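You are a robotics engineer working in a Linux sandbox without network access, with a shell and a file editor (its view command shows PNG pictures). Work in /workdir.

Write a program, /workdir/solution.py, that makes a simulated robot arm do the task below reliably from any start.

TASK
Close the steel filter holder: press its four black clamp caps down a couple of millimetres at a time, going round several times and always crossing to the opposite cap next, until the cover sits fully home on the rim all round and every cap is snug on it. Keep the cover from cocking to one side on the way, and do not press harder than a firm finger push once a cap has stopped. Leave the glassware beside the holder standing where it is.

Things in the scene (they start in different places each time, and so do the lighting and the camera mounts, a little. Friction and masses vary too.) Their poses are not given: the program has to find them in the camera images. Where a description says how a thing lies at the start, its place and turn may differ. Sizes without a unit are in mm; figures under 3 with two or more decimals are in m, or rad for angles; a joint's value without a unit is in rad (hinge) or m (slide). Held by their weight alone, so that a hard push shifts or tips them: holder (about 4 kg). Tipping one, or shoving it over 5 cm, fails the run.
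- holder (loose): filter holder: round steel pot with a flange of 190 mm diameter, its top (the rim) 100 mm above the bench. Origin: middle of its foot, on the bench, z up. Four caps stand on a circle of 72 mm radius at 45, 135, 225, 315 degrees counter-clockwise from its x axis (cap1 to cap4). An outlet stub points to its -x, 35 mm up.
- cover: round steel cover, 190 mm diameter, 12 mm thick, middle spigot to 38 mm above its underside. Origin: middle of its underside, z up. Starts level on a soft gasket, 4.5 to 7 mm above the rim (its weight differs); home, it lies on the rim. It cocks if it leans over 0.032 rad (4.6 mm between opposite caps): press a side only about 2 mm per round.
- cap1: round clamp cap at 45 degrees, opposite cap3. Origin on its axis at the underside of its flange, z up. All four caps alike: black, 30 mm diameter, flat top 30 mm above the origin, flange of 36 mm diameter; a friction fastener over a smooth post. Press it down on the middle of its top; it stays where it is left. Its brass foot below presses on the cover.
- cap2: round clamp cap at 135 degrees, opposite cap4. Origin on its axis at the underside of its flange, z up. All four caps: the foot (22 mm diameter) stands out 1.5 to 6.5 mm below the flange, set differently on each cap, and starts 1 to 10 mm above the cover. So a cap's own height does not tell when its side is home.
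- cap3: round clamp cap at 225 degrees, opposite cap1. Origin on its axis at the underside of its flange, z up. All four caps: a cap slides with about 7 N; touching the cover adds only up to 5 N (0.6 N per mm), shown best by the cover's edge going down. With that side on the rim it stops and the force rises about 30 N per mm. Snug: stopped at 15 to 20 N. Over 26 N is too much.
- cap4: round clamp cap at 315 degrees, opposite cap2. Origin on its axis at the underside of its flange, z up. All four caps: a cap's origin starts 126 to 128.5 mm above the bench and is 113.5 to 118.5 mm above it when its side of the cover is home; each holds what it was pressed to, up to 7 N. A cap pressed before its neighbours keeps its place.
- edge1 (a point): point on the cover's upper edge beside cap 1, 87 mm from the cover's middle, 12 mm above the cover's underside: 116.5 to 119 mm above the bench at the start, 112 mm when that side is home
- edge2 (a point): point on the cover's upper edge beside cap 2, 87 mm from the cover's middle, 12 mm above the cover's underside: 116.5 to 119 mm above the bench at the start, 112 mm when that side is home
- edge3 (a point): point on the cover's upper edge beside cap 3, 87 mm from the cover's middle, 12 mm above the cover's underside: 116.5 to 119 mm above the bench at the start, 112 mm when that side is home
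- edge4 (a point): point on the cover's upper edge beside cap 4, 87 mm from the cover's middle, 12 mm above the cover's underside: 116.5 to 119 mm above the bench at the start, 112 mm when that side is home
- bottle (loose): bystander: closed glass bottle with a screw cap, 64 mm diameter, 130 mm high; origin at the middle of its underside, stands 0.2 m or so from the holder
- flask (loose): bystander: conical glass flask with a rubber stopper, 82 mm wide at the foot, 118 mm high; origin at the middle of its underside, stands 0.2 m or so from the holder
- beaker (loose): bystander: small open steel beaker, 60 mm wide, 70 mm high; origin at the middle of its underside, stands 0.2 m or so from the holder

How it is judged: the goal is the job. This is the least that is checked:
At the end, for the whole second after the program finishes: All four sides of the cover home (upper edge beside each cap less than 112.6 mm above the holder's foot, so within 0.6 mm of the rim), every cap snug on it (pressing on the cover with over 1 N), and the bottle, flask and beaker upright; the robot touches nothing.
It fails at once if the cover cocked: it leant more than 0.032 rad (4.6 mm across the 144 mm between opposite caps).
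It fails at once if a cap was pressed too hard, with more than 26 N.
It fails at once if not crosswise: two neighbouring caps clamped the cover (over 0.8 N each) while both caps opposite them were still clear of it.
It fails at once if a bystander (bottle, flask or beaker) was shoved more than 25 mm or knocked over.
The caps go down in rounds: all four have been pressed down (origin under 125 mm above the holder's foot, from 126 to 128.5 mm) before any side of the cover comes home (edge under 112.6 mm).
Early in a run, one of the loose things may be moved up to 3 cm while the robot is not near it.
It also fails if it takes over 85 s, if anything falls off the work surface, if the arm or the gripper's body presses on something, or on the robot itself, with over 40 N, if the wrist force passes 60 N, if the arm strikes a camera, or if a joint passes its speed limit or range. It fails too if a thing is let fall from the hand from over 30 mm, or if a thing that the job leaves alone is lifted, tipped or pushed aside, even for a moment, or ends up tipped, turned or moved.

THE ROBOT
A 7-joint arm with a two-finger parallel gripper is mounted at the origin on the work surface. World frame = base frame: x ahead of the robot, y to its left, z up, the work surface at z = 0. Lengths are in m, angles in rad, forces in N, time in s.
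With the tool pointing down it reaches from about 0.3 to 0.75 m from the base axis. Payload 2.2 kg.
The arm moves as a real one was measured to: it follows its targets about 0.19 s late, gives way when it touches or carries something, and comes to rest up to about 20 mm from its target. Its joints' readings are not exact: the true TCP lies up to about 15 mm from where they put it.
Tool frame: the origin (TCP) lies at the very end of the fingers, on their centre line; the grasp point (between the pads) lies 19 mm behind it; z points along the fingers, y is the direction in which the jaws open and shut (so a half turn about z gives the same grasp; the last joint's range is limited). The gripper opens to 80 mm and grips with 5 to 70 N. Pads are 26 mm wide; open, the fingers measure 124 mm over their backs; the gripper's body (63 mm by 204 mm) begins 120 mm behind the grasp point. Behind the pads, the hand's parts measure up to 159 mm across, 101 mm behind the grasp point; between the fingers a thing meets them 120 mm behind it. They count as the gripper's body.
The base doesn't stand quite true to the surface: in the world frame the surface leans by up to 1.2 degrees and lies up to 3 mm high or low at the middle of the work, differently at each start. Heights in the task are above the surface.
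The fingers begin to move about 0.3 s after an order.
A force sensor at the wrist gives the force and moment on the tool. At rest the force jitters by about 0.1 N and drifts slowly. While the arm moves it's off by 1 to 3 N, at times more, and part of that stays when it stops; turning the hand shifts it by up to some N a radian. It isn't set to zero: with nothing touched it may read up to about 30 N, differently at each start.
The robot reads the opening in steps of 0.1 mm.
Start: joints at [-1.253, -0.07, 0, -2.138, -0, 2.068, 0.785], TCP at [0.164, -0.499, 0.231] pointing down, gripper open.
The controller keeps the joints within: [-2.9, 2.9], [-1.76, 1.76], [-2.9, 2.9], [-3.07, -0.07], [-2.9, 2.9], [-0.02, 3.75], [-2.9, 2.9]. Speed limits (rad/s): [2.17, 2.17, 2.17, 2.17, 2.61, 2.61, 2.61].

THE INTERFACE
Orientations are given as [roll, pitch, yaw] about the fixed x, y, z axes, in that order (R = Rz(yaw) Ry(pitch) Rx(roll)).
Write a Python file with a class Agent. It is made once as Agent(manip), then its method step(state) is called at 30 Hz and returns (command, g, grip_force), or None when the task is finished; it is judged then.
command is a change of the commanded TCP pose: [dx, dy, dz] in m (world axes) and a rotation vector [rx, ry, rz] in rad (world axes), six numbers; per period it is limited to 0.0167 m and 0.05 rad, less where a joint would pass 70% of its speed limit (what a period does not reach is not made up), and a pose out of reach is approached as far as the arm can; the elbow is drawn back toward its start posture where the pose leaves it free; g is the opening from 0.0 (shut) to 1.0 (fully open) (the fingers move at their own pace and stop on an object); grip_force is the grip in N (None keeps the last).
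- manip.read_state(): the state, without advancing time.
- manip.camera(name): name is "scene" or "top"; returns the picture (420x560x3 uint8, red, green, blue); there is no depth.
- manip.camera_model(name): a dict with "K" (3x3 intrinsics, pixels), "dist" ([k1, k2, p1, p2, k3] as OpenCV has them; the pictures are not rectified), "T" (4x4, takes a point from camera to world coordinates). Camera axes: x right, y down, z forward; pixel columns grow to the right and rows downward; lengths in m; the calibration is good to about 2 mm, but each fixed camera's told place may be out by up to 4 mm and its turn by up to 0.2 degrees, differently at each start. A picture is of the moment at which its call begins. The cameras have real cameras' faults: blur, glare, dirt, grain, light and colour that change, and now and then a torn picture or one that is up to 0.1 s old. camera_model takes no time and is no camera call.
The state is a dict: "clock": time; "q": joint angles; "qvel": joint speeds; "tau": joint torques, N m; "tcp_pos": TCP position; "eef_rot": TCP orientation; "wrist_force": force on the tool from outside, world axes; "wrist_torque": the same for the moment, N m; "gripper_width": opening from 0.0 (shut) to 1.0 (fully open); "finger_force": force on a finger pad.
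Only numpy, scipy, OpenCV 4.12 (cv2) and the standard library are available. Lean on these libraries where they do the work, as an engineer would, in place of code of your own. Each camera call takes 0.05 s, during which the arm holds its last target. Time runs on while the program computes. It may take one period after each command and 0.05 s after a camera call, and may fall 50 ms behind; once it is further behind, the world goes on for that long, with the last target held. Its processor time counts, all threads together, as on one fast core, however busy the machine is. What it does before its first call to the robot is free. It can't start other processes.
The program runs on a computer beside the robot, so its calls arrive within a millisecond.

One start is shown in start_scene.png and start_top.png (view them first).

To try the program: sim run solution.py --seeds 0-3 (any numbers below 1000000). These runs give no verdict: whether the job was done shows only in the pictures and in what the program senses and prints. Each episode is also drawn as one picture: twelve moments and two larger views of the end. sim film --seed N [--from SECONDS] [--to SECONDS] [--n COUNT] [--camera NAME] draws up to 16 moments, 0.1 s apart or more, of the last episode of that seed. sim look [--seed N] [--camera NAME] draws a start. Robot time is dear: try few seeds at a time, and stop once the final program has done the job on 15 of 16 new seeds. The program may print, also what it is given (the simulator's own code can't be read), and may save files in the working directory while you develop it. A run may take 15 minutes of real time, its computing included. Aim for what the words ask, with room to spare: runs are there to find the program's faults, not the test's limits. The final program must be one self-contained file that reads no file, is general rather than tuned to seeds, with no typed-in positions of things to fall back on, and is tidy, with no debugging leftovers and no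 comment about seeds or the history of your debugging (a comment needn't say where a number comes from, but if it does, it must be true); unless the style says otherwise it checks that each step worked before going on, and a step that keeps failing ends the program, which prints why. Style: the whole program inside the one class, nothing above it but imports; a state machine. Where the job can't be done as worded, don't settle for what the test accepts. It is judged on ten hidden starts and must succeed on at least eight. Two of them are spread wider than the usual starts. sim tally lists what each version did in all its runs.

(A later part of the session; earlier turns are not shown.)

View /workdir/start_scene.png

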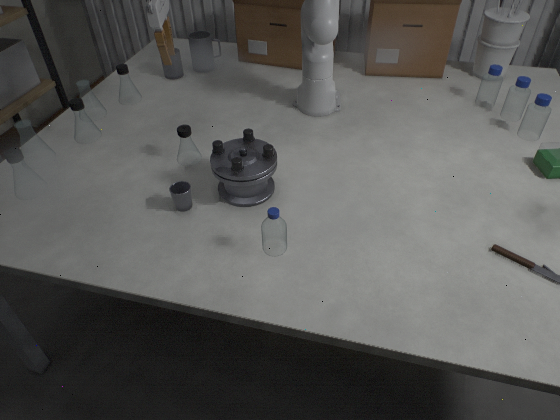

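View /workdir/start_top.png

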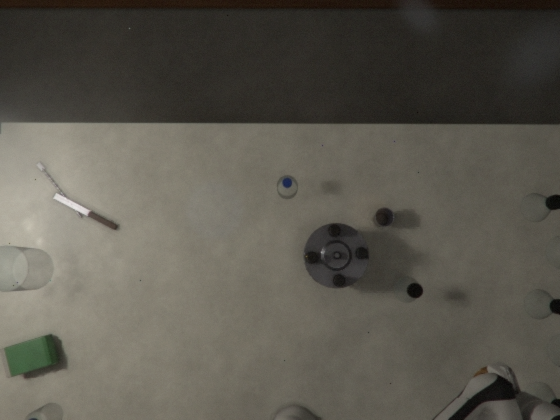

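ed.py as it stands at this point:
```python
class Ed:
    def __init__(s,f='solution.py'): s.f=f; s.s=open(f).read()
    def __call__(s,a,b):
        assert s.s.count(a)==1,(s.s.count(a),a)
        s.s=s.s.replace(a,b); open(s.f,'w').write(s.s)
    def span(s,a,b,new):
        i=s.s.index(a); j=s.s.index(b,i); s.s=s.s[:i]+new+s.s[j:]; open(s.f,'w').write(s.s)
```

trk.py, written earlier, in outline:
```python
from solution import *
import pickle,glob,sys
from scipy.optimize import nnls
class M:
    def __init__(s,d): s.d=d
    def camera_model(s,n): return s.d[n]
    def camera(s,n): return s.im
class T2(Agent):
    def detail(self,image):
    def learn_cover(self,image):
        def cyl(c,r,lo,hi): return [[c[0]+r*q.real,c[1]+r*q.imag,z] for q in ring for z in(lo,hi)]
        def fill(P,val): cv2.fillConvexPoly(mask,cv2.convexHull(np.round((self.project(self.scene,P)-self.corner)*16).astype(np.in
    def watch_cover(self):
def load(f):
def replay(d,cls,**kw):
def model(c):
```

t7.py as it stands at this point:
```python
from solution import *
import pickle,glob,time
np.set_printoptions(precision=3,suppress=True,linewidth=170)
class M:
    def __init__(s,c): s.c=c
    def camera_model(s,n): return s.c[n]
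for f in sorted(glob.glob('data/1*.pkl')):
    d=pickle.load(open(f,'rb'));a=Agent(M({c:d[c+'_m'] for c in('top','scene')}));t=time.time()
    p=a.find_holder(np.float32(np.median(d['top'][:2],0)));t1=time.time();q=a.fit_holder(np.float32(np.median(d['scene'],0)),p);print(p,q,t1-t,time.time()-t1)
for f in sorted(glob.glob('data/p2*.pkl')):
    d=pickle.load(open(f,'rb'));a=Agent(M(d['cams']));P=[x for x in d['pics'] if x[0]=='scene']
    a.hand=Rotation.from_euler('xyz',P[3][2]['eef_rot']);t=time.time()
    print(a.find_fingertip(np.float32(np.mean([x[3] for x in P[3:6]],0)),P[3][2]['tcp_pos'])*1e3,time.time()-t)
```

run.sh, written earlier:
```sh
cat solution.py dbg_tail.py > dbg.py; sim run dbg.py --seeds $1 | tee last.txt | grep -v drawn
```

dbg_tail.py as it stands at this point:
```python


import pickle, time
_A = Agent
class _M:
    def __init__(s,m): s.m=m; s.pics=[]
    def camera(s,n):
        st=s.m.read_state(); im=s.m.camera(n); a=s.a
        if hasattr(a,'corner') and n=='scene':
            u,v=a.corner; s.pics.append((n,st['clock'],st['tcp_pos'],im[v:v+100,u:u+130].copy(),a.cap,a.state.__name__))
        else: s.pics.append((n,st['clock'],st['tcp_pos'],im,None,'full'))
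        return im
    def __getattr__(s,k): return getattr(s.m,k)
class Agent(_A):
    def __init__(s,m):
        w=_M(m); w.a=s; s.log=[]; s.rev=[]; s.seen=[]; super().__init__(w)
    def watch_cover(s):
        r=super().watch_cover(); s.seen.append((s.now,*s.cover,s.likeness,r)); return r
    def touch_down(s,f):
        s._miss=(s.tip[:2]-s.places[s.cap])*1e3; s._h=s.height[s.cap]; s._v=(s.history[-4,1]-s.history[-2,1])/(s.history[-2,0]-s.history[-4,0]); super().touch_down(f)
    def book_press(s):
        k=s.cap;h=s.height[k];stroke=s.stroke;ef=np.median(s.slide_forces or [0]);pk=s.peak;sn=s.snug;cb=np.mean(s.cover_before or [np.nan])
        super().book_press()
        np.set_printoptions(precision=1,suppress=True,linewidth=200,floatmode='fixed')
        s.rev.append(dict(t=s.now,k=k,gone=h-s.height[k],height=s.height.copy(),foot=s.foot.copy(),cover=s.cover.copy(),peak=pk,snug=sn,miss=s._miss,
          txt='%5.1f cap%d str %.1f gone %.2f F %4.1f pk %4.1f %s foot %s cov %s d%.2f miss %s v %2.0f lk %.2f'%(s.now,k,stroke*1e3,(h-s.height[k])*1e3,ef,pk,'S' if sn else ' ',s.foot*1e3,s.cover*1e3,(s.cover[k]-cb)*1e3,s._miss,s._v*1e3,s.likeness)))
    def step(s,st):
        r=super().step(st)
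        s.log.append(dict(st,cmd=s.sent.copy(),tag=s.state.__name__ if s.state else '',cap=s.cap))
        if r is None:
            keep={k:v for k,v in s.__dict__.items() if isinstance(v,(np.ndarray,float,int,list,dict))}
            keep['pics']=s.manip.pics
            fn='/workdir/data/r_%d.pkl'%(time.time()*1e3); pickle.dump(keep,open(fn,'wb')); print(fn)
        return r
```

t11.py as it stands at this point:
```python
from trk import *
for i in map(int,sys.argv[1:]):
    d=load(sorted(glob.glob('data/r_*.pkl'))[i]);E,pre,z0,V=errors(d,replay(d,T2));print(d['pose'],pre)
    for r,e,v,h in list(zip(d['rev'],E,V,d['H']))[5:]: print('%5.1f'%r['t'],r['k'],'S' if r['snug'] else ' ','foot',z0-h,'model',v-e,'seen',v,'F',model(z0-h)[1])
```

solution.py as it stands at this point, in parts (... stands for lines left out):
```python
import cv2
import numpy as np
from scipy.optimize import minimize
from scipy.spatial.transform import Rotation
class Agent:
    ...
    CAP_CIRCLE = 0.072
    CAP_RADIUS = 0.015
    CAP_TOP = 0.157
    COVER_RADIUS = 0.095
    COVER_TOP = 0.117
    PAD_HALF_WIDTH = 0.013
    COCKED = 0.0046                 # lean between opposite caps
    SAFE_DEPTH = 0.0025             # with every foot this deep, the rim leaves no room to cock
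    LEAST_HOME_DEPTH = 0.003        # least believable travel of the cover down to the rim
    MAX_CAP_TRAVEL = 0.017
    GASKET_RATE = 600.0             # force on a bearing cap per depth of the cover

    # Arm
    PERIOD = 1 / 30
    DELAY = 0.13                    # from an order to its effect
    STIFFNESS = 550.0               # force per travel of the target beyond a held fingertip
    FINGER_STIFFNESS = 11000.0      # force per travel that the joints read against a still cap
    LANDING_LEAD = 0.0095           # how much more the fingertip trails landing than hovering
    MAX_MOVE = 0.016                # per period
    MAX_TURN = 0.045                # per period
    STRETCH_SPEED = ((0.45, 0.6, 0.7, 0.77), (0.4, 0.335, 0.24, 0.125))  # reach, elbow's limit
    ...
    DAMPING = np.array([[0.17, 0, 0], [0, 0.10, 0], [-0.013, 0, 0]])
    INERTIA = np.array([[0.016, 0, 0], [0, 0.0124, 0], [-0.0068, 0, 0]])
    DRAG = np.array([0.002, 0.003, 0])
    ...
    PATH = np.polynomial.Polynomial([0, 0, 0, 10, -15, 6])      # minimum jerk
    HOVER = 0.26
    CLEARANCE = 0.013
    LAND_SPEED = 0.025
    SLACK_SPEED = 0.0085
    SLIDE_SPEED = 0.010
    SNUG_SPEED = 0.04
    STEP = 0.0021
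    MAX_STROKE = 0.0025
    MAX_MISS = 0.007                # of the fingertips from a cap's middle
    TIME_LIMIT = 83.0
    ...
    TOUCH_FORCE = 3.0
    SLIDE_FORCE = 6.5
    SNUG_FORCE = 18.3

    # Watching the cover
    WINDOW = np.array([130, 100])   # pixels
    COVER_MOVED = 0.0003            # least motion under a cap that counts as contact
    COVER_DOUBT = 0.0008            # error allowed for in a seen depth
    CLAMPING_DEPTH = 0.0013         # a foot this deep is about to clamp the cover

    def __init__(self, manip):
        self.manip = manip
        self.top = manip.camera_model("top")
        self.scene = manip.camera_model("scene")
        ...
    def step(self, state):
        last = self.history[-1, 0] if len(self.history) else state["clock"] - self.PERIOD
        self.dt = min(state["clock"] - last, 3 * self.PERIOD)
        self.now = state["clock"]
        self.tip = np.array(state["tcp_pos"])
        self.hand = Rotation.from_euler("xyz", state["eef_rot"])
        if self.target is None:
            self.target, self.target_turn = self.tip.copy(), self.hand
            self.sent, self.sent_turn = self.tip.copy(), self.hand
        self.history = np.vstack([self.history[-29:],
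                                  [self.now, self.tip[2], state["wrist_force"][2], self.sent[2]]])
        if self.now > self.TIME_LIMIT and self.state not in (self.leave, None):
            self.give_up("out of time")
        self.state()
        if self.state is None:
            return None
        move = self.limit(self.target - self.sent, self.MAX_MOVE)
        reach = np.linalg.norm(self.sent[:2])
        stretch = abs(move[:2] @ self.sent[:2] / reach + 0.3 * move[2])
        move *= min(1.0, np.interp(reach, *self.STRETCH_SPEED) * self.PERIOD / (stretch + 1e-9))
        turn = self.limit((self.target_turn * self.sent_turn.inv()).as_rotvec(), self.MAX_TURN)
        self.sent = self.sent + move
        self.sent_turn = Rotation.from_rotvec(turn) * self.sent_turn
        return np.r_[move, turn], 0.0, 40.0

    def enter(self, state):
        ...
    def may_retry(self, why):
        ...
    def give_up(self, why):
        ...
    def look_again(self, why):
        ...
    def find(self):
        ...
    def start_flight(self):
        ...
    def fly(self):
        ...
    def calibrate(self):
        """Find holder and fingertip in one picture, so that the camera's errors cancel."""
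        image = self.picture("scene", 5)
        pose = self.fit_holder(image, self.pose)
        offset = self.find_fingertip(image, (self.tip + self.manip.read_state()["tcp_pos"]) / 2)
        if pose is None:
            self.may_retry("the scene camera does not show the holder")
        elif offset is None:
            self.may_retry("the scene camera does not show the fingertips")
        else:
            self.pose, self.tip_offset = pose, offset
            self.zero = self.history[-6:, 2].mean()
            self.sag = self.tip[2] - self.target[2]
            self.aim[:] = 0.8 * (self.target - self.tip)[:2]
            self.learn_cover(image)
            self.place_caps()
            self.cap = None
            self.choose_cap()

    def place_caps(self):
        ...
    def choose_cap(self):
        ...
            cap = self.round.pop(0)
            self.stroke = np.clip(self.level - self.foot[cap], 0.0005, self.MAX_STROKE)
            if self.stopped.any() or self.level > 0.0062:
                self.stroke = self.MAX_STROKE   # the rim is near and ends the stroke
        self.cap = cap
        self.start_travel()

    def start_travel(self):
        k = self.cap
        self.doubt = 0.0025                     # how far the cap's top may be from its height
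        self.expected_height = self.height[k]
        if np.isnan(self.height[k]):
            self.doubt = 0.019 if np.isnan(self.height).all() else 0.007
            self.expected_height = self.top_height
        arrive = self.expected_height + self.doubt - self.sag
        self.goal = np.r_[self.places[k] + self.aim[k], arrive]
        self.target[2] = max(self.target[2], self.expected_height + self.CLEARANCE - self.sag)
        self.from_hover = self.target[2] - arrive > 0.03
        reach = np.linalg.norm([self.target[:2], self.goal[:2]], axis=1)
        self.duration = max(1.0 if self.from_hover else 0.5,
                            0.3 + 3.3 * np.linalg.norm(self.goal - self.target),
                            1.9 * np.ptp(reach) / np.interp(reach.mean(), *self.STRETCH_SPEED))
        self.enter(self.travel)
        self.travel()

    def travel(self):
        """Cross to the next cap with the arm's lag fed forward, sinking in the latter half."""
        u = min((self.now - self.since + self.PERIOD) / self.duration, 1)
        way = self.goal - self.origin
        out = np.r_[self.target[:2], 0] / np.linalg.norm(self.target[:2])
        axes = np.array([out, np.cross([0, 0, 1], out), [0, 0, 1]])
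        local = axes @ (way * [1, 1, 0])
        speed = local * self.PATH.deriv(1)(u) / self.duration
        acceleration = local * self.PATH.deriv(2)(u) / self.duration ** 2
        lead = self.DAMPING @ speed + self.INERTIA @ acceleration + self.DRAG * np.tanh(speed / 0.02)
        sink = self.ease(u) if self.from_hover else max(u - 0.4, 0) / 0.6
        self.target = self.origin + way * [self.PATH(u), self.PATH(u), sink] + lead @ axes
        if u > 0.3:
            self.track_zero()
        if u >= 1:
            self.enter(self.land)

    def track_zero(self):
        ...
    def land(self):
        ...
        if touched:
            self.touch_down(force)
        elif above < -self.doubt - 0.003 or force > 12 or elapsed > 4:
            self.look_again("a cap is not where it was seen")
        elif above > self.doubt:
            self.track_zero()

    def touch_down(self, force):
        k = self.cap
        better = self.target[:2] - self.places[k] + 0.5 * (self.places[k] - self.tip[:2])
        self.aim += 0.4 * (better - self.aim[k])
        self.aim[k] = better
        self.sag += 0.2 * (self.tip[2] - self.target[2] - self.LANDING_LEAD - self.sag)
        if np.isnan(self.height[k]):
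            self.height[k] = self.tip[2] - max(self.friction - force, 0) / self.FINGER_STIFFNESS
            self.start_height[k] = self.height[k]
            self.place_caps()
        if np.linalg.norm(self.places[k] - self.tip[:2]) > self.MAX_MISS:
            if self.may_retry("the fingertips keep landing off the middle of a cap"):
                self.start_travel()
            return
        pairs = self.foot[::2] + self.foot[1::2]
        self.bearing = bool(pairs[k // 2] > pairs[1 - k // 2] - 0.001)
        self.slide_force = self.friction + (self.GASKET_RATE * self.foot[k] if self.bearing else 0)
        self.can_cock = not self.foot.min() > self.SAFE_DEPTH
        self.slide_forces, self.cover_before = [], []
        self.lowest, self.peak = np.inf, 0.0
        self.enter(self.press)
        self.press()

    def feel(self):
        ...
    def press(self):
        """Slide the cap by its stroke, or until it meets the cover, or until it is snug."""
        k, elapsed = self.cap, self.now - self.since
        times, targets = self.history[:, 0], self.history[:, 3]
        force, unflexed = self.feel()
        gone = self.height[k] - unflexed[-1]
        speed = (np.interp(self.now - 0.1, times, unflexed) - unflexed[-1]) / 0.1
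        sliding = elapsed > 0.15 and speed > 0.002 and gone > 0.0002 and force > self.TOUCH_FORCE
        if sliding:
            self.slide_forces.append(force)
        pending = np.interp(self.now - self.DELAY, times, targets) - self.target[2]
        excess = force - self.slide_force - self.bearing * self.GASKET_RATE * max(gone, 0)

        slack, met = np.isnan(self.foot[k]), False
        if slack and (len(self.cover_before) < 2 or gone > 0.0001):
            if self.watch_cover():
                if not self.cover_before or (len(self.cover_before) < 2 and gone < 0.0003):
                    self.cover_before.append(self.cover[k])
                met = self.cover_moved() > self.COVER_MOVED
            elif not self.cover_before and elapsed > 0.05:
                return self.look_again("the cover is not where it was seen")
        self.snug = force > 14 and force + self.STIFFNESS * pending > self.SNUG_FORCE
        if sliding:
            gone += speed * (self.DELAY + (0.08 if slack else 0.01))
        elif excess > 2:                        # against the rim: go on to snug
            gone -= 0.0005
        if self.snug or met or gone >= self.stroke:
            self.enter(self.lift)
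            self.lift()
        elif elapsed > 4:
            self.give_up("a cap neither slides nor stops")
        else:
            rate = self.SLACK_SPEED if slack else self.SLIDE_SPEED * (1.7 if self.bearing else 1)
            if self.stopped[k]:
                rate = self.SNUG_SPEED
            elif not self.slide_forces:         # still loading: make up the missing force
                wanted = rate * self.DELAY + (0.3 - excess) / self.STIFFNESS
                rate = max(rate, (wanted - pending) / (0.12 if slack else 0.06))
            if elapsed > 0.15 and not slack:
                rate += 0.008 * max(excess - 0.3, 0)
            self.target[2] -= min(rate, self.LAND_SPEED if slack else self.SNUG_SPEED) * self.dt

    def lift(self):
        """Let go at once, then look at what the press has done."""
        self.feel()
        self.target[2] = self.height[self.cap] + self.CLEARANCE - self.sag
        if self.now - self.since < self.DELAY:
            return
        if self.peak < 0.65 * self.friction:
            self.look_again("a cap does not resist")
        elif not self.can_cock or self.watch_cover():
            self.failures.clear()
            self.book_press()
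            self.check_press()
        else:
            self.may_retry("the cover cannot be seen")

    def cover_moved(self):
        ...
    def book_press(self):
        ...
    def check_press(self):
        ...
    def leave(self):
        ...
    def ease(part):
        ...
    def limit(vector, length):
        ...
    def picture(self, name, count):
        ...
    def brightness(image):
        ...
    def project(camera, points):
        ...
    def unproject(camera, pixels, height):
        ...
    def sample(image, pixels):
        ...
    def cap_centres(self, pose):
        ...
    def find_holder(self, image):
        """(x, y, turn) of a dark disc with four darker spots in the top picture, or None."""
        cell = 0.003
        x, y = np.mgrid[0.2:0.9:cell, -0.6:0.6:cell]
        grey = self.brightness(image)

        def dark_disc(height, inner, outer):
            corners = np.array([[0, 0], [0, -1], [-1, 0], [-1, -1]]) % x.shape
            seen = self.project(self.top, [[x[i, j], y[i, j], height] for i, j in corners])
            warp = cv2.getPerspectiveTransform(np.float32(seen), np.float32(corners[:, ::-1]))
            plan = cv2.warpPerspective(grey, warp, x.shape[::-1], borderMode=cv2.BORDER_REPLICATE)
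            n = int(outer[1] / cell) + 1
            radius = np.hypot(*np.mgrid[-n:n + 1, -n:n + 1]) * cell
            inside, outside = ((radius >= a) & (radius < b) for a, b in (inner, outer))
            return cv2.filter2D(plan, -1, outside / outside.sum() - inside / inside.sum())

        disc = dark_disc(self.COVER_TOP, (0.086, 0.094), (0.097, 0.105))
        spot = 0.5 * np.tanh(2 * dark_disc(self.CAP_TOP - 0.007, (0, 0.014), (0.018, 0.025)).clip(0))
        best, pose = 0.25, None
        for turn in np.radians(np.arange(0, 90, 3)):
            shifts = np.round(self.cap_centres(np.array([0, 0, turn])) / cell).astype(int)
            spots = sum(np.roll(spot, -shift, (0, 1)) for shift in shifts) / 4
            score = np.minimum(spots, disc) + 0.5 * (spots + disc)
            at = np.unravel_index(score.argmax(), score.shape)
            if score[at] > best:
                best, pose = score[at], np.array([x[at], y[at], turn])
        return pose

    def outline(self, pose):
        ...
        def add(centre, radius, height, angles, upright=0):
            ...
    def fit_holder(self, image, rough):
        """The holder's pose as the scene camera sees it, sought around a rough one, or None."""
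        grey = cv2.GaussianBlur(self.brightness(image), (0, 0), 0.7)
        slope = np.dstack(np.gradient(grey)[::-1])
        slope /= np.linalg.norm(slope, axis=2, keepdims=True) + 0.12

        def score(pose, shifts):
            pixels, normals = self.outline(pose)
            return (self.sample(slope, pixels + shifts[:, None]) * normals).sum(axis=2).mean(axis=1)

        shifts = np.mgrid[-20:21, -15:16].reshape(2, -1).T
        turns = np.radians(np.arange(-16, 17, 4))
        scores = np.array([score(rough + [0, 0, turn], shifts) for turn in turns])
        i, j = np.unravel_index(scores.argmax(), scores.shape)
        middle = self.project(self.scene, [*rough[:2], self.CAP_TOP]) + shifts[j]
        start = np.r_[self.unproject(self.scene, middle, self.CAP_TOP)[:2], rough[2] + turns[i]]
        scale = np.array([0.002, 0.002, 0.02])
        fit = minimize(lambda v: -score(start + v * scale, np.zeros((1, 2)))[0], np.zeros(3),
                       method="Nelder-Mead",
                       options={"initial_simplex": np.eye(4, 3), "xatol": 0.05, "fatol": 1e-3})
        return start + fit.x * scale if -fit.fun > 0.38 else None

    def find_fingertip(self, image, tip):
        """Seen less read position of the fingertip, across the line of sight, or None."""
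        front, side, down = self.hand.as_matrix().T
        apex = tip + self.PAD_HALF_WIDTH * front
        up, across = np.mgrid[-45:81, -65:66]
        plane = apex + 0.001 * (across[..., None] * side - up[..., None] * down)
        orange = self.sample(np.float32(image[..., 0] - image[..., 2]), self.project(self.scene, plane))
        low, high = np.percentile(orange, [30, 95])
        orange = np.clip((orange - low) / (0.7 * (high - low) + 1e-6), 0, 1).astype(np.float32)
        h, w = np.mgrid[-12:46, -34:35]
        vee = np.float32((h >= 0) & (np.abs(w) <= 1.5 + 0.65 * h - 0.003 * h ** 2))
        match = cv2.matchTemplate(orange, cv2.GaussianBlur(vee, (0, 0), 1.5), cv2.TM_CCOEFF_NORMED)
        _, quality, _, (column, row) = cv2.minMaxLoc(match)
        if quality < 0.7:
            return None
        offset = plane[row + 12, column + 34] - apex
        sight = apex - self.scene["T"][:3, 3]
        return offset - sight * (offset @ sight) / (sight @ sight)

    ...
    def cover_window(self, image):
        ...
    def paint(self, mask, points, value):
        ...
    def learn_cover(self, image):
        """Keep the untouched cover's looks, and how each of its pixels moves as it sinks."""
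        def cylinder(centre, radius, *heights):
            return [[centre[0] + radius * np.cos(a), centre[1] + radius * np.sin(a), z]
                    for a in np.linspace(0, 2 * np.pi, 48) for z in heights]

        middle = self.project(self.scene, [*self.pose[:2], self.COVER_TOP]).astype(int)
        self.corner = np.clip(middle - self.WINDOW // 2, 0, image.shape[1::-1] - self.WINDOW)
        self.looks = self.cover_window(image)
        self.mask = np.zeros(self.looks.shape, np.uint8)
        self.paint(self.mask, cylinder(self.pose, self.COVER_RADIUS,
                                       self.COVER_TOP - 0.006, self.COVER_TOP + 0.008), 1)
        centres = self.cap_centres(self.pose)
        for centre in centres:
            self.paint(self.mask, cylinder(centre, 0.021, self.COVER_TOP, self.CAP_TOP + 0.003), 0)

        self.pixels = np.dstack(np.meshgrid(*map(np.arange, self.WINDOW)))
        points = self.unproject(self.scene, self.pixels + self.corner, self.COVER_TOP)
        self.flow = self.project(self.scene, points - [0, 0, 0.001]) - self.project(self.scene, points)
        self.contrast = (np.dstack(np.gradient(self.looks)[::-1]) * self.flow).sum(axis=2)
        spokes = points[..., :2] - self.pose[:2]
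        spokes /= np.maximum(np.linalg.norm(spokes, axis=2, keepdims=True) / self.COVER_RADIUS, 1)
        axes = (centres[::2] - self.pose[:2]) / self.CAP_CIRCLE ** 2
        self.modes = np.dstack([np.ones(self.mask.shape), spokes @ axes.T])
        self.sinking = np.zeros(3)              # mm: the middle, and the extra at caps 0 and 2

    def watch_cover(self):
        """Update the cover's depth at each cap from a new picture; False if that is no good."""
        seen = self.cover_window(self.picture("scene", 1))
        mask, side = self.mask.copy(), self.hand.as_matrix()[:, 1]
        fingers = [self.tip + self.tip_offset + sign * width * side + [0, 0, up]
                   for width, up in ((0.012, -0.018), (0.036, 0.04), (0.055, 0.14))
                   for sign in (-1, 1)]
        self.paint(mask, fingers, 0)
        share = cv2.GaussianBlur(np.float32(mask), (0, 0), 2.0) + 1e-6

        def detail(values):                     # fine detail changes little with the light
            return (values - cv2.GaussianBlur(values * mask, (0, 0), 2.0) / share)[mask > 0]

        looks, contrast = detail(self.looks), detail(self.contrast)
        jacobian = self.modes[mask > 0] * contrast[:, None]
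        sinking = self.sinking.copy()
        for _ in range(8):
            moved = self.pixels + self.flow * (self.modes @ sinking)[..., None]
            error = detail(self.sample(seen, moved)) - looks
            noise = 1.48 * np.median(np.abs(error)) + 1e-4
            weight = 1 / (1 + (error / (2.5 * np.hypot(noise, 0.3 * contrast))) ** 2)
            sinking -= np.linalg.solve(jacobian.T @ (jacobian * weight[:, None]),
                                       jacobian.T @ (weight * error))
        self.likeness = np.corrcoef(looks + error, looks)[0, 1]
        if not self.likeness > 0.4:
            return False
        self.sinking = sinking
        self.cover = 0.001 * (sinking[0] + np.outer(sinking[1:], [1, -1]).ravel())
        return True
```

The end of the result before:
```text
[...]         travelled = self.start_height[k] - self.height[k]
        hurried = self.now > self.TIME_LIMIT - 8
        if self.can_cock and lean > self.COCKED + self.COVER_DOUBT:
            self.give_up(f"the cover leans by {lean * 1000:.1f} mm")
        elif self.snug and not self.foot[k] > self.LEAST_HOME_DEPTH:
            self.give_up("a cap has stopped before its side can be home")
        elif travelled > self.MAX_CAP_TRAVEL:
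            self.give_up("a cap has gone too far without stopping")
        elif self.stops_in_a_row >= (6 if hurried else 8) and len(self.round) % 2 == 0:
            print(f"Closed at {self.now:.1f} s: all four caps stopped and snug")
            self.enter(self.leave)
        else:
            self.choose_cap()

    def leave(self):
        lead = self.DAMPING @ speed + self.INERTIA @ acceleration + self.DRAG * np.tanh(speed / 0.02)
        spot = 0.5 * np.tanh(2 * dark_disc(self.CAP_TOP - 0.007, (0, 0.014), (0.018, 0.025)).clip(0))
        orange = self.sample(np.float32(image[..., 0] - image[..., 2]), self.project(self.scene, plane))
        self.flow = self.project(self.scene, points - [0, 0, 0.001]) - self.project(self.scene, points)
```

```bash
cd /workdir; python3 - <<'E'
from ed import Ed
r=Ed()
r("    SAFE_DEPTH = 0.0025             # with every foot this deep, the rim leaves no room to cock\n","")
r("    COVER_DOUBT =","    WATCH_DEPTH = 0.0025            # deeper, the closing gap changes the cover's looks too much\n    COVER_DOUBT =")
r("self.can_cock = not self.foot.min() > self.SAFE_DEPTH","self.watching = not self.foot.mean() > self.WATCH_DEPTH")
r.s=r.s.replace("self.can_cock","self.watching")
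r("""        turns = np.radians(np.arange(-16, 17, 4))
        scores = np.array([score(rough + [0, 0, turn], shifts) for turn in turns])""","""        turns = np.radians(np.arange(0, 90, 5))
        scores = np.array([score(np.r_[rough[:2], turn], shifts) for turn in turns])""")
r("rough[2] + turns[i]]","turns[i]]")
r("sought around a rough one","sought around a rough place")
r("""        lead = self.DAMPING @ speed + self.INERTIA @ acceleration + self.DRAG * np.tanh(speed / 0.02)
""","""        lead = self.DAMPING @ speed + self.INERTIA @ acceleration
        lead += self.DRAG * np.tanh(speed / 0.02)
""")
r("""        spot = 0.5 * np.tanh(2 * dark_disc(self.CAP_TOP - 0.007, (0, 0.014), (0.018, 0.025)).clip(0))
""","""        spot = dark_disc(self.CAP_TOP - 0.007, (0, 0.014), (0.018, 0.025))
        spot = 0.5 * np.tanh(2 * spot.clip(0))  # glare may wash out one cap
""")
r("""        orange = self.sample(np.float32(image[..., 0] - image[..., 2]), self.project(self.scene, plane))
""","""        orange = np.float32(image[..., 0] - image[..., 2])
        orange = self.sample(orange, self.project(self.scene, plane))
""")
r("""        self.flow = self.project(self.scene, points - [0, 0, 0.001]) - self.project(self.scene, points)
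""","""        self.flow = self.project(self.scene, points - [0, 0, 0.001]) - self.pixels - self.corner
""")
r("""                return self.look_again("the cover is not where it was seen")
""","""                self.look_again("the cover is not where it was seen")
                return
""")
r("""        self.likeness = np.corrcoef(looks + error, looks)[0, 1]
        if not self.likeness > 0.4:
""","""        if not np.corrcoef(looks + error, looks)[0, 1] > 0.4:
""")
r("""    def touch_down(self, force):
""",'''    def touch_down(self, force):
        """Learn from the landing, and begin the press if it is on the cap's middle."""
''')
r("""    def start_travel(self):
""",'''    def start_travel(self):
        """Plan the crossing to just above the chosen cap."""
''')
r("""            self.sag = self.tip[2] - self.target[2]
""","""            self.sag = self.tip[2] - self.target[2]     # how high the arm rests for its target
""")
r("""        self.bearing = bool(pairs[k // 2] > pairs[1 - k // 2] - 0.001)
""","""        self.bearing = bool(pairs[k // 2] > pairs[1 - k // 2] - 0.001)  # the deeper pair bears
""")
r("""        if sliding:
            gone += speed""","""        if sliding:                             # it runs on until the lift takes effect
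            gone += speed""")
r("        if self.now > self.TIME_LIMIT and self.state not in (self.leave, None):","        if self.now > self.TIME_LIMIT and self.state != self.leave:")
r=Ed('dbg_tail.py')
r("r=super().watch_cover(); s.seen","cc=np.corrcoef\n        def spy(a,b): o=cc(a,b); s.likeness=o[0,1]; return o\n        np.corrcoef=spy; r=super().watch_cover(); np.corrcoef=cc; s.seen")
r("    def step(s,st):","    def may_retry(s,w): print('retry %.1f'%s.now,w); return super().may_retry(w)\n    def step(s,st):")
r("        if r is None:\n","        if r is None:\n            s.final=np.median([s.manip.m.camera('scene') for _ in range(3)],0)\n")
E
cat > ev.py <<'E'
import pickle,glob,sys,numpy as np,cv2
from trk import model
np.set_printoptions(precision=1,suppress=True,linewidth=200,floatmode='fixed')
o=[]
for f in sorted(glob.glob('data/r_*.pkl'))[-int(sys.argv[1]):]:
    d=pickle.load(open(f,'rb'));R=d['rev'];g=min(np.nanmean(d['foot'])*1e3,7);end=d['height']*1e3;lean=cross=0
    for r in R:
        c=np.nan_to_num(g+end-r['height']*1e3,nan=-5);h,F=model(np.minimum(c,g))
        lean=max(lean,np.hypot(h[0]-h[1],h[2]-h[3]))
        for a in(0,1):
            for b in(2,3):
                if F[a^1]<.1 and F[b^1]<.1: cross=max(cross,min(F[a],F[b]))
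    pk=[r['peak'] for r in R if r['snug']] or [0];S=np.array(d['seen'])
    print(f[-9:-4],'xy',d['pose'][:2]*1e2,'t %.1f n %d lean %.1f cross %.2f'%(R[-1]['t'],len(R),lean,cross),'feet',d['foot']*1e3,'stroke %.1f miss %.1f/%.1f'%(max(r['gone'] for r in R)*1e3,np.median([np.hypot(*r['miss']) for r in R]),max(np.hypot(*r['miss']) for r in R)),'snug %.1f-%.1f'%(min(pk),max(pk)),'lk %.2f'%S[:,5].min(),'fr %.1f'%d['friction'],''.join(str(r['k']) for r in R))
    u,v=d['corner'];ref=np.median([p[3] for p in d['pics'] if p[5]=='full' and p[0]=='scene'][-5:],0)
    im=np.vstack([i[v+25:v+85,u+20:u+110] for i in(ref,d['final'])]);o.append(cv2.resize(np.clip(im*255/np.percentile(im,97),0,255).astype(np.uint8),None,fx=5,fy=5,interpolation=cv2.INTER_CUBIC))
o+=[o[0]*0]*(-len(o)%4);cv2.imwrite('z.png',np.vstack([np.hstack(o[i:i+4]) for i in range(0,len(o),4)])[...,::-1])
E
python3 t7.py; bash run.sh 100-107; python3 ev.py 8
```

View /workdir/z.png

```text
[ 0.629 -0.033  0.052] [ 0.616 -0.037  0.109] 0.07699227333068848 0.23432397842407227
[0.485 0.252 1.414] [0.497 0.249 1.416] 0.06016135215759277 0.22002577781677246
[ 0.59  -0.033  0.89 ] [ 0.601 -0.025  0.893] 0.06080269813537598 0.21424269676208496
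[ 0.566 -0.063  0.209] [ 0.564 -0.065  0.199] 0.059960365295410156 0.21431589126586914
[0.521 0.048 0.471] [0.524 0.047 0.492] 0.060520172119140625 0.23979401588439941
[ 0.59  -0.084  0.209] [ 0.594 -0.078  0.217] 0.05965828895568848 0.2366642951965332
[ 0.488 -0.069  0.628] [ 0.488 -0.065  0.612] 0.06365776062011719 0.2252333164215088
[0.608 0.117 0.367] [0.606 0.121 0.395] 0.06045198440551758 0.2195146083831787
[-1.709  4.698 -0.046] 0.014919042587280273
[ 0.578  4.378 -2.878] 0.010390758514404297
seed 100: ran (65.47 s, 0.15 s of it while the program computed)
  peaks (forces smoothed over 0.04 s; joint_speed as a share of its limit): {'wrist_N': 18.87, 'joint_speed': 0.59}
  printed:
    retry 4.9 the fingertips keep landing off the middle of a cap
    Closed at 63.5 s: all four caps stopped and snug
    /workdir/data/r_1799224075760.pkl
seed 101: ran (74.65 s, 0.32 s of it while the program computed)
  peaks (forces smoothed over 0.04 s; joint_speed as a share of its limit): {'wrist_N': 18.8, 'joint_speed': 0.56}
  printed:
    Closed at 72.6 s: all four caps stopped and snug
    /workdir/data/r_1799224096626.pkl
seed 102: ran (73.58 s, 0.13 s of it while the program computed)
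  peaks (forces smoothed over 0.04 s; joint_speed as a share of its limit): {'wrist_N': 18.57, 'joint_speed': 0.5}
  printed:
    Closed at 71.6 s: all four caps stopped and snug
    /workdir/data/r_1799224086520.pkl
seed 103: ran (76.14 s, 0.12 s of it while the program computed)
  peaks (forces smoothed over 0.04 s; joint_speed as a share of its limit): {'wrist_N': 18.98, 'joint_speed': 0.57}
  printed:
    Closed at 74.2 s: all four caps stopped and snug
    /workdir/data/r_1799224089206.pkl
seed 104: ran (73.43 s, 0.17 s of it while the program computed)
  peaks (forces smoothed over 0.04 s; joint_speed as a share of its limit): {'wrist_N': 18.74, 'joint_speed': 0.54}
  printed:
    Closed at 71.5 s: all four caps stopped and snug
    /workdir/data/r_1799224215930.pkl
seed 105: ran (66.15 s, 0.1 s of it while the program computed)
  peaks (forces smoothed over 0.04 s; joint_speed as a share of its limit): {'wrist_N': 18.56, 'joint_speed': 0.55}
  printed:
    retry 5.2 the fingertips keep landing off the middle of a cap
    Closed at 64.2 s: all four caps stopped and snug
    /workdir/data/r_1799224210731.pkl
seed 106: ran (78.13 s, 0.11 s of it while the program computed)
  peaks (forces smoothed over 0.04 s; joint_speed as a share of its limit): {'wrist_N': 18.93, 'joint_speed': 0.42}
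  printed:
    retry 4.9 the fingertips keep landing off the middle of a cap
    Closed at 76.1 s: all four caps stopped and snug
    /workdir/data/r_1799224220873.pkl
seed 107: ran (69.78 s, 0.23 s of it while the program computed)
  peaks (forces smoothed over 0.04 s; joint_speed as a share of its limit): {'wrist_N': 19.13, 'joint_speed': 0.5}
  printed:
    Closed at 67.8 s: all four caps stopped and snug
    /workdir/data/r_1799224221771.pkl
8 run
75760 xy [57.2 -5.8] t 63.5 n 28 lean 1.6 cross 0.17 feet [5.8 6.4 6.4 6.4] stroke 2.6 miss 1.5/5.7 snug 16.9-18.2 lk 0.88 fr 6.2 0123012312313210321032103210
86520 xy [55.2  2.3] t 71.6 n 32 lean 2.3 cross 0.00 feet [5.8 6.6 6.2 6.6] stroke 2.7 miss 1.2/4.9 snug 17.1-17.9 lk 0.85 fr 6.2 01230123123123232301230123012301
89206 xy [ 52.2 -14.1] t 74.2 n 34 lean 2.0 cross 0.01 feet [7.1 7.4 7.4 7.4] stroke 2.5 miss 1.4/5.2 snug 17.0-17.8 lk 0.86 fr 6.4 0123012302302232103210321032103210
96626 xy [62.7  7.1] t 72.6 n 32 lean 1.9 cross 0.18 feet [6.3 6.3 6.4 6.3] stroke 2.6 miss 1.5/5.0 snug 16.6-17.9 lk 0.89 fr 6.3 01230123012312310123012301230123
10731 xy [54.2 17.8] t 64.2 n 28 lean 2.1 cross 0.00 feet [7.4 6.9 7.5 7.3] stroke 2.7 miss 1.5/4.4 snug 16.8-17.8 lk 0.92 fr 6.3 0123012312323210321032103210
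15930 xy [54.5  3.4] t 71.5 n 32 lean 1.4 cross 0.18 feet [5.6 6.2 6.3 5.7] stroke 2.9 miss 1.2/4.6 snug 16.8-17.7 lk 0.88 fr 6.4 01230123012302332301230123012301
20873 xy [54.8 -4.3] t 76.1 n 35 lean 2.1 cross 0.18 feet [7.5 8.3 7.8 8.0] stroke 2.7 miss 1.5/4.4 snug 16.8-18.3 lk 0.90 fr 6.4 01230123012301232103210321032103210
21771 xy [54.2  1.3] t 67.8 n 31 lean 2.0 cross 0.00 feet [6.5 6.6 6.2 6.4] stroke 2.7 miss 1.1/4.6 snug 17.2-18.4 lk 0.94 fr 6.1 0123012301230110123012301230123
```

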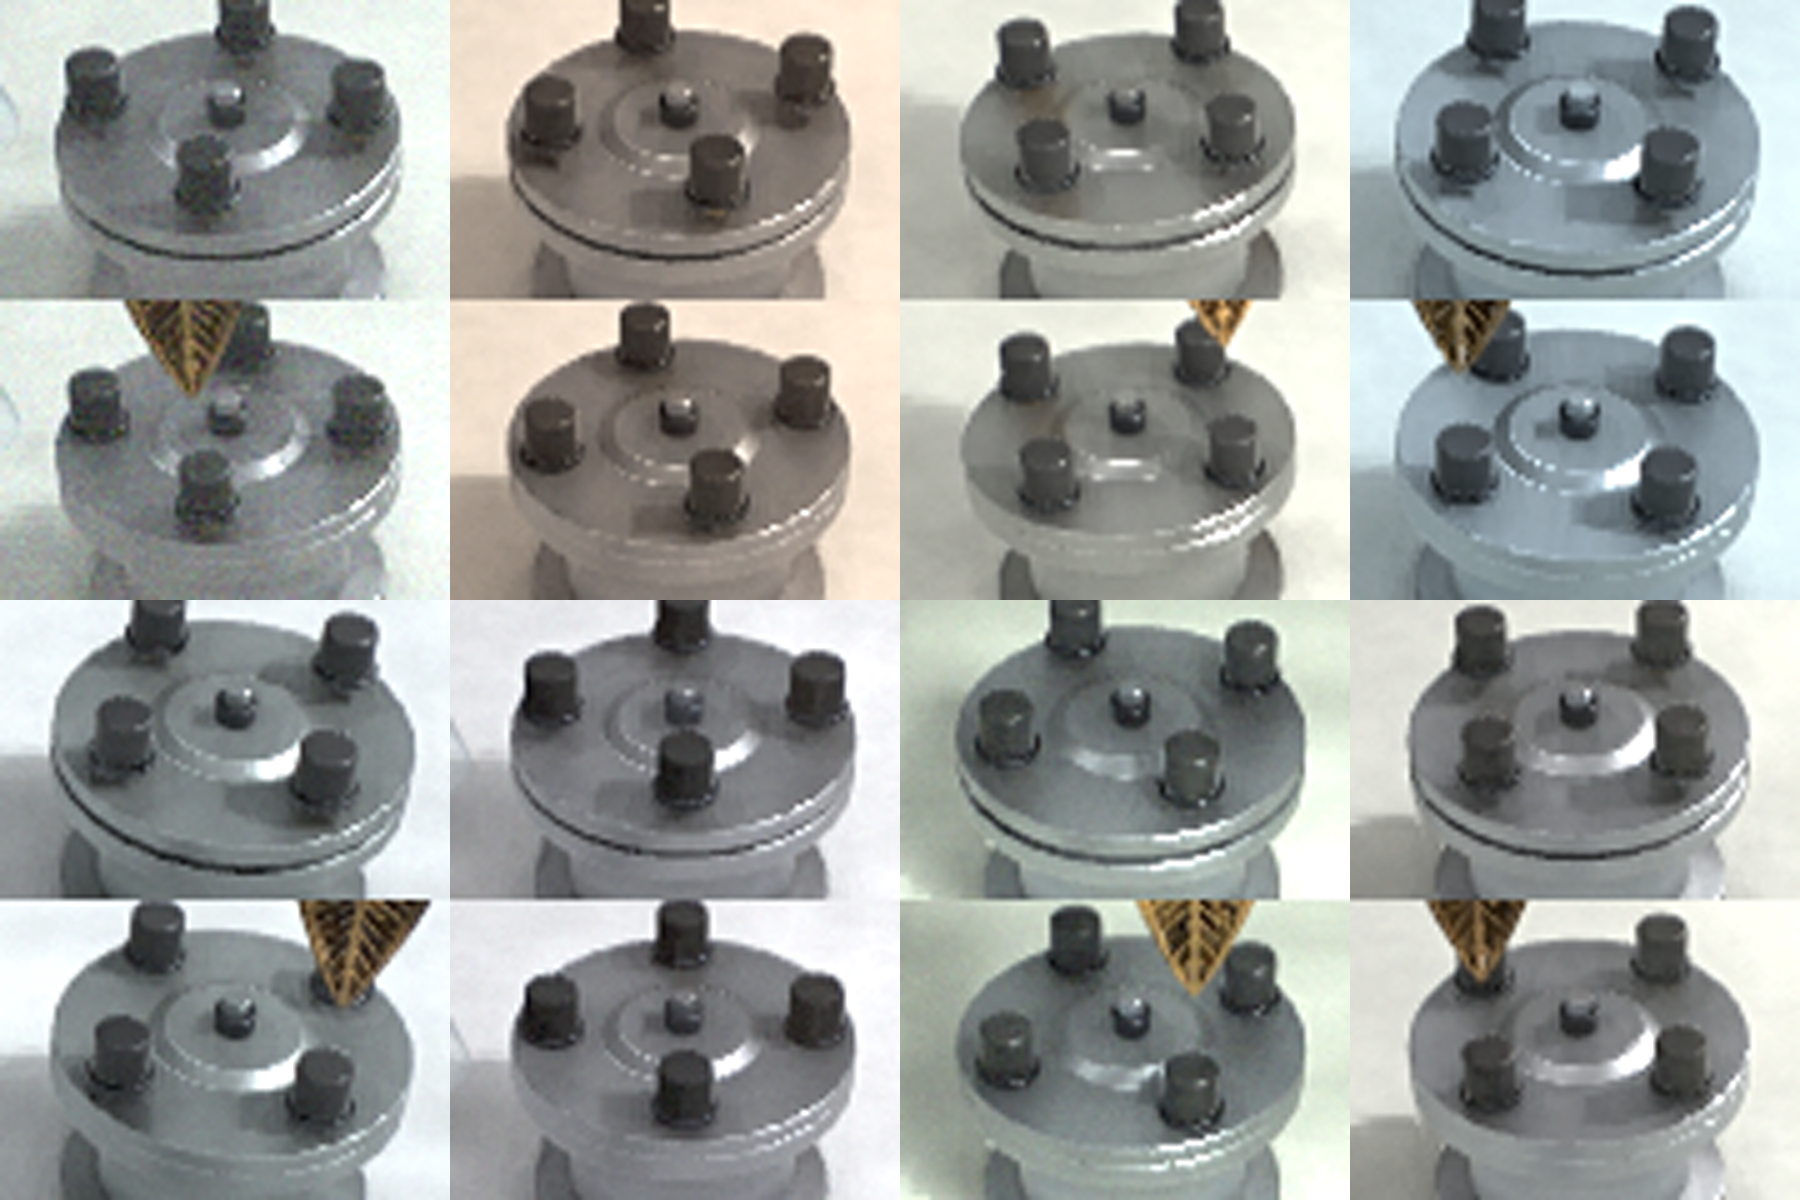

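```bash
cd /workdir; sim run solution.py --seeds 108-115 | tee last.txt; python3 - <<'E'
import re,cv2,numpy as np
F=re.findall(r'picture: (\S+)',open('/workdir/last.txt').read());I=[cv2.imread(f)[675:] for f in F]
I=[np.hstack([i[120:400,170:480],i[80:360,720:1060]]) for i in I];I+=[I[0]*0]*(-len(I)%2)
cv2.imwrite('/workdir/z.png',cv2.resize(np.vstack([np.hstack(I[i:i+2]) for i in range(0,len(I),2)]),None,fx=1.45,fy=1.45,interpolation=cv2.INTER_CUBIC))
E
```

View /workdir/z.png

```text
seed 108: ran (75.41 s, 0.23 s of it while the program computed)
  peaks (forces smoothed over 0.04 s; joint_speed as a share of its limit): {'wrist_N': 18.38, 'joint_speed': 0.55}
  printed:
    Closed at 73.6 s: all four caps stopped and snug
seed 109: ran (72.22 s, 0.28 s of it while the program computed)
  peaks (forces smoothed over 0.04 s; joint_speed as a share of its limit): {'wrist_N': 19.38, 'joint_speed': 0.49}
  printed:
    Closed at 70.4 s: all four caps stopped and snug
seed 110: ran (62.01 s, 0.16 s of it while the program computed)
  peaks (forces smoothed over 0.04 s; joint_speed as a share of its limit): {'wrist_N': 19.22, 'joint_speed': 0.47}
  printed:
    Closed at 60.2 s: all four caps stopped and snug
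seed 111: ran (68.96 s, 0.21 s of it while the program computed)
  peaks (forces smoothed over 0.04 s; joint_speed as a share of its limit): {'wrist_N': 18.85, 'joint_speed': 0.51}
  printed:
    Closed at 67.1 s: all four caps stopped and snug
seed 112: ran (74.77 s, 0.12 s of it while the program computed)
  peaks (forces smoothed over 0.04 s; joint_speed as a share of its limit): {'wrist_N': 19.02, 'joint_speed': 0.58}
  printed:
    Closed at 72.9 s: all four caps stopped and snug
seed 113: ran (69.23 s, 0.26 s of it while the program computed)
  peaks (forces smoothed over 0.04 s; joint_speed as a share of its limit): {'wrist_N': 19.27, 'joint_speed': 0.45}
  printed:
    Closed at 67.4 s: all four caps stopped and snug
seed 114: ran (74.27 s, 0.12 s of it while the program computed)
  peaks (forces smoothed over 0.04 s; joint_speed as a share of its limit): {'wrist_N': 18.25, 'joint_speed': 0.59}
  printed:
    Closed at 72.4 s: all four caps stopped and snug
seed 115: ran (70.68 s, 0.11 s of it while the program computed)
  peaks (forces smoothed over 0.04 s; joint_speed as a share of its limit): {'wrist_N': 18.79, 'joint_speed': 0.59}
  printed:
    Closed at 68.8 s: all four caps stopped and snug
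seed 108 drawn, picture: /workdir/pics/film_39_108.png
seed 109 drawn, picture: /workdir/pics/film_39_109.png
seed 110 drawn, picture: /workdir/pics/film_39_110.png
seed 111 drawn, picture: /workdir/pics/film_39_111.png
seed 112 drawn, picture: /workdir/pics/film_39_112.png
seed 113 drawn, picture: /workdir/pics/film_39_113.png
seed 114 drawn, picture: /workdir/pics/film_39_114.png
seed 115 drawn, picture: /workdir/pics/film_39_115.png
8 run
```

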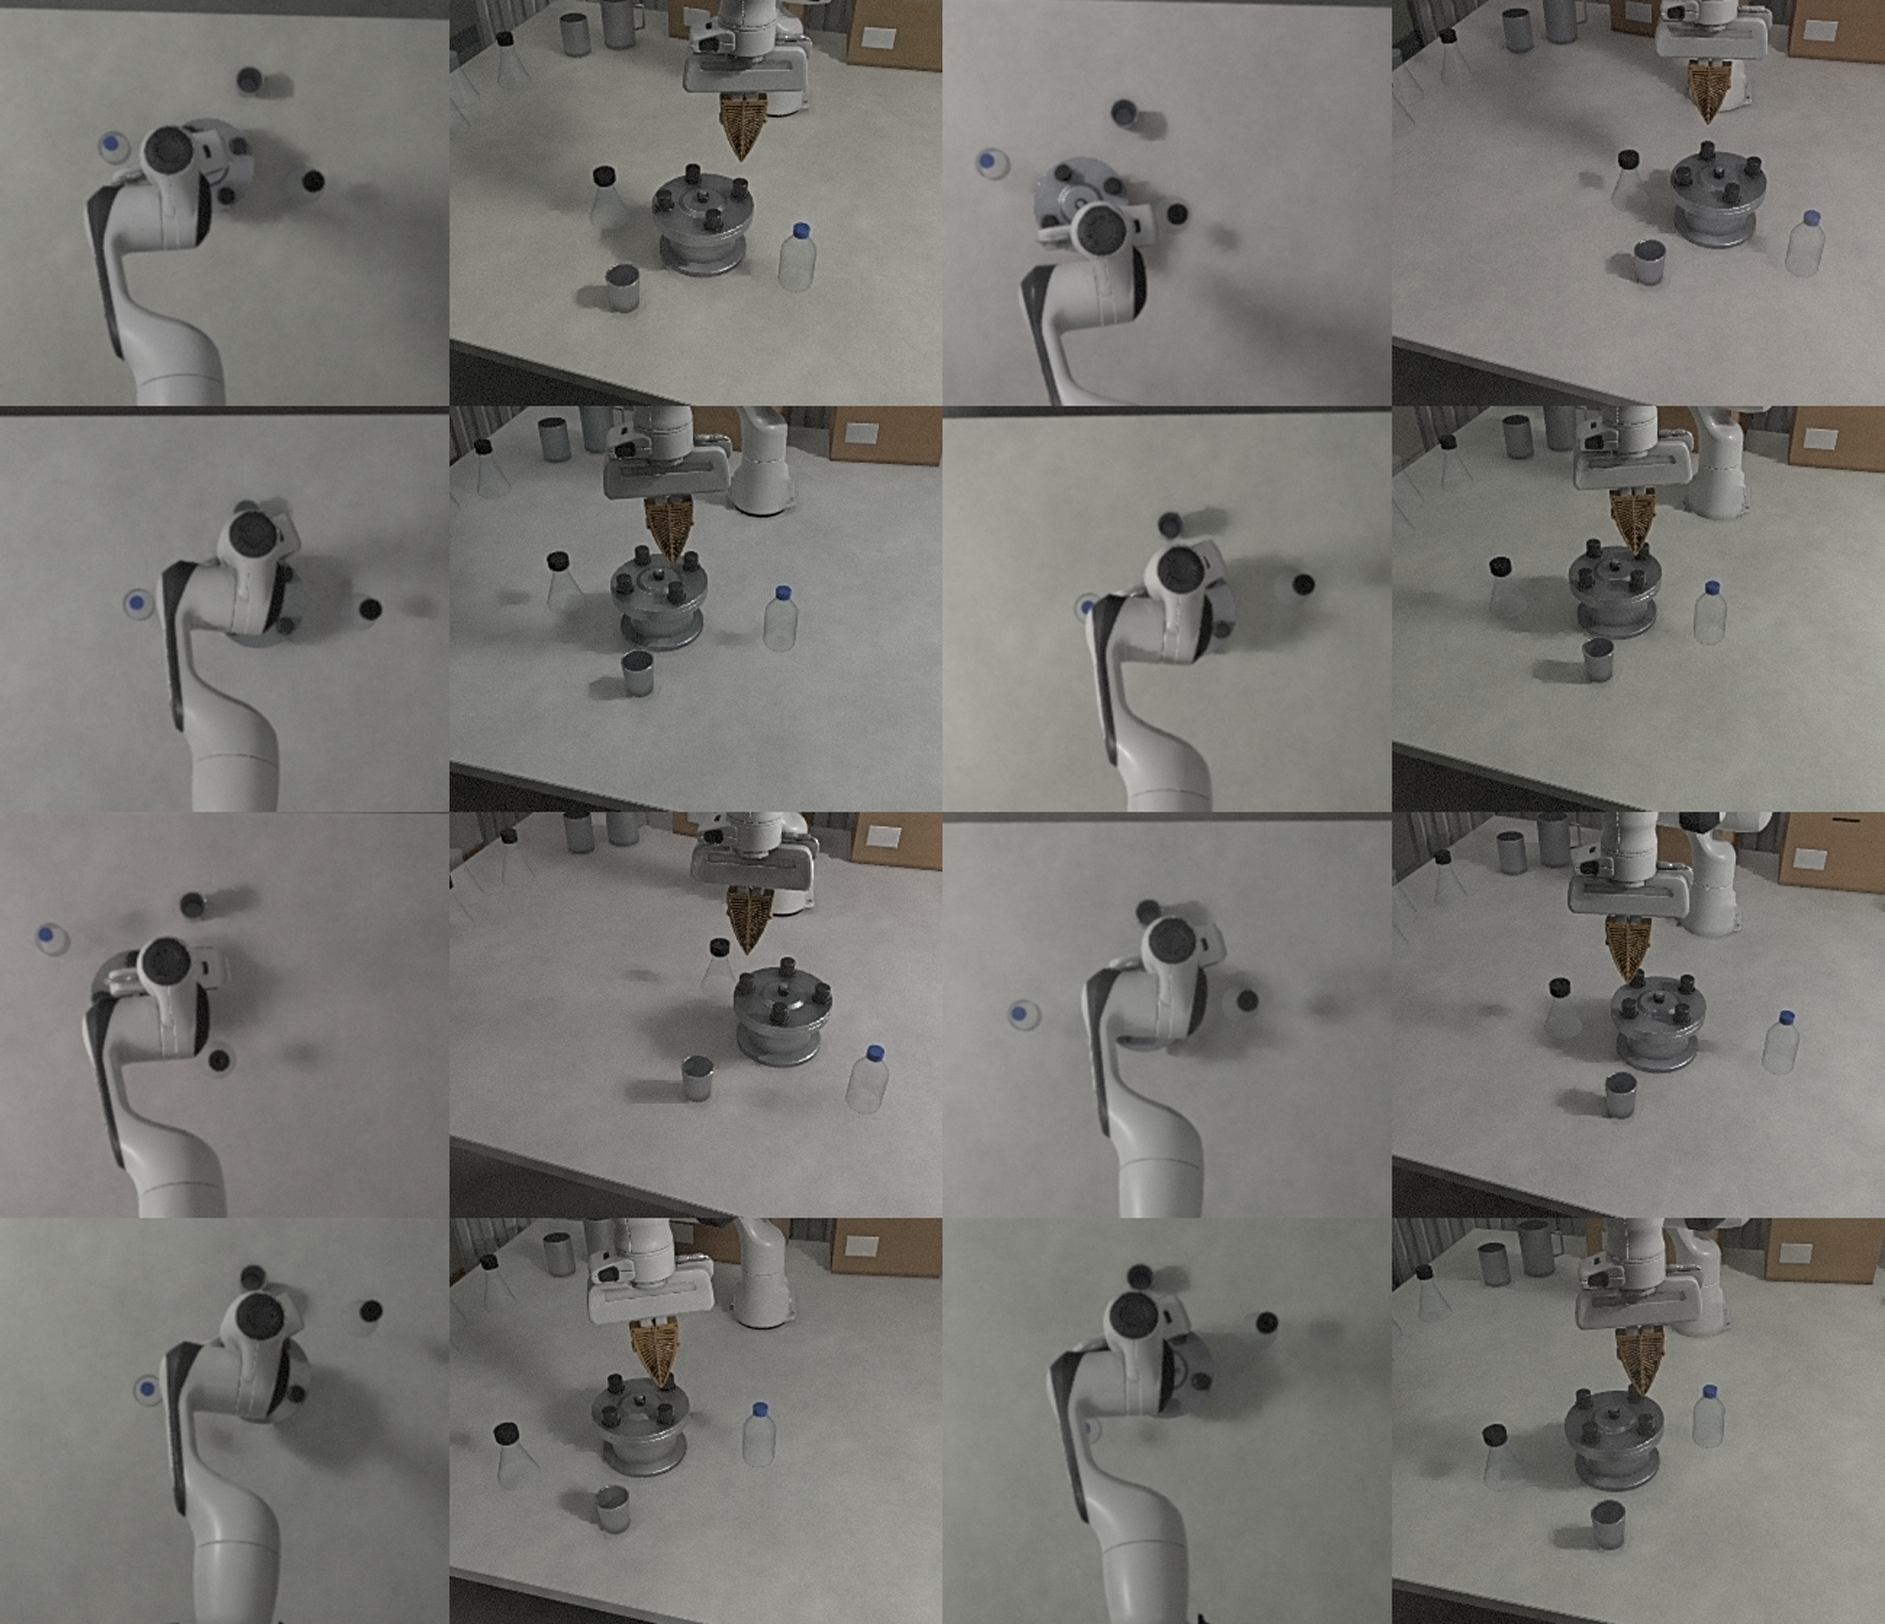

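```bash
cd /workdir; python3 - <<'E'
import ast,pickle,glob,numpy as np
from solution import Agent
from trk import M
s=open('solution.py').read();print([type(n).__name__ for n in ast.parse(s).body],len(s.splitlines()),open('dbg.py').read().startswith(s))
for f in sorted(glob.glob('data/r_*.pkl'))[-8:]:
    d=pickle.load(open(f,'rb'));p=Agent(M(d)).find_holder(np.median([x[3] for x in d['pics'] if x[0]=='top'],0));print(np.round((d['pose']-p)[:2]*1e3))
E
grep -n -i -E "seed|debug|open\(|pickle" solution.py; sim tally | tail -25
```

```text
['Import', 'Import', 'ImportFrom', 'ImportFrom', 'ClassDef'] 631 True
[3.00 8.00]
[ 1.00 -1.00]
[10.00 -9.00]
[7.00 5.00]
[-18.00  -5.00]
[12.00  4.00]
[6.00 8.00]
[ 6.00 13.00]
versions 1-1: 2 runs
version 2, probe0.py: 6 runs, on seeds 2-7; peak wrist force 0 N, highest fall 0 mm, largest shift of a thing to be left alone 0 mm
version 3, probe1.py: 1 runs, on seeds 2; peak wrist force 9 N, highest fall 0 mm, largest shift of a thing to be left alone 0 mm
version 4, probe2.py: 2 runs, on seeds 3-4; peak wrist force 2 N, highest fall 0 mm, largest shift of a thing to be left alone 0 mm
version 5, dbg.py: 1 runs, on seeds 2; peak wrist force 17 N, highest fall 0 mm, largest shift of a thing to be left alone 0 mm
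version 6, dbg.py: 1 runs, on seeds 4; peak wrist force 17 N, highest fall 0 mm, largest shift of a thing to be left alone 0 mm
version 7, dbg.py: 2 runs, on seeds 0-1; peak wrist force 18 N, highest fall 0 mm, largest shift of a thing to be left alone 0 mm
version 8, dbg.py: 2 runs, on seeds 0-1; peak wrist force 18 N, highest fall 0 mm, largest shift of a thing to be left alone 0 mm
version 9, dbg.py: 3 runs, on seeds 0,5-6; peak wrist force 19 N, highest fall 0 mm, largest shift of a thing to be left alone 0 mm
version 10, probe3.py: 2 runs, on seeds 2-3; peak wrist force 19 N, highest fall 0 mm, largest shift of a thing to be left alone 0 mm
version 11, probe3.py: 1 runs, on seeds 2; peak wrist force 19 N, highest fall 0 mm, largest shift of a thing to be left alone 0 mm
version 12, dbg.py: 8 runs, on seeds 100-107; peak wrist force 19 N, highest fall 0 mm, largest shift of a thing to be left alone 0 mm
version 13, solution.py as it stands: 8 runs, on seeds 108-115; peak wrist force 19 N, highest fall 0 mm, largest shift of a thing to be left alone 0 mm
```

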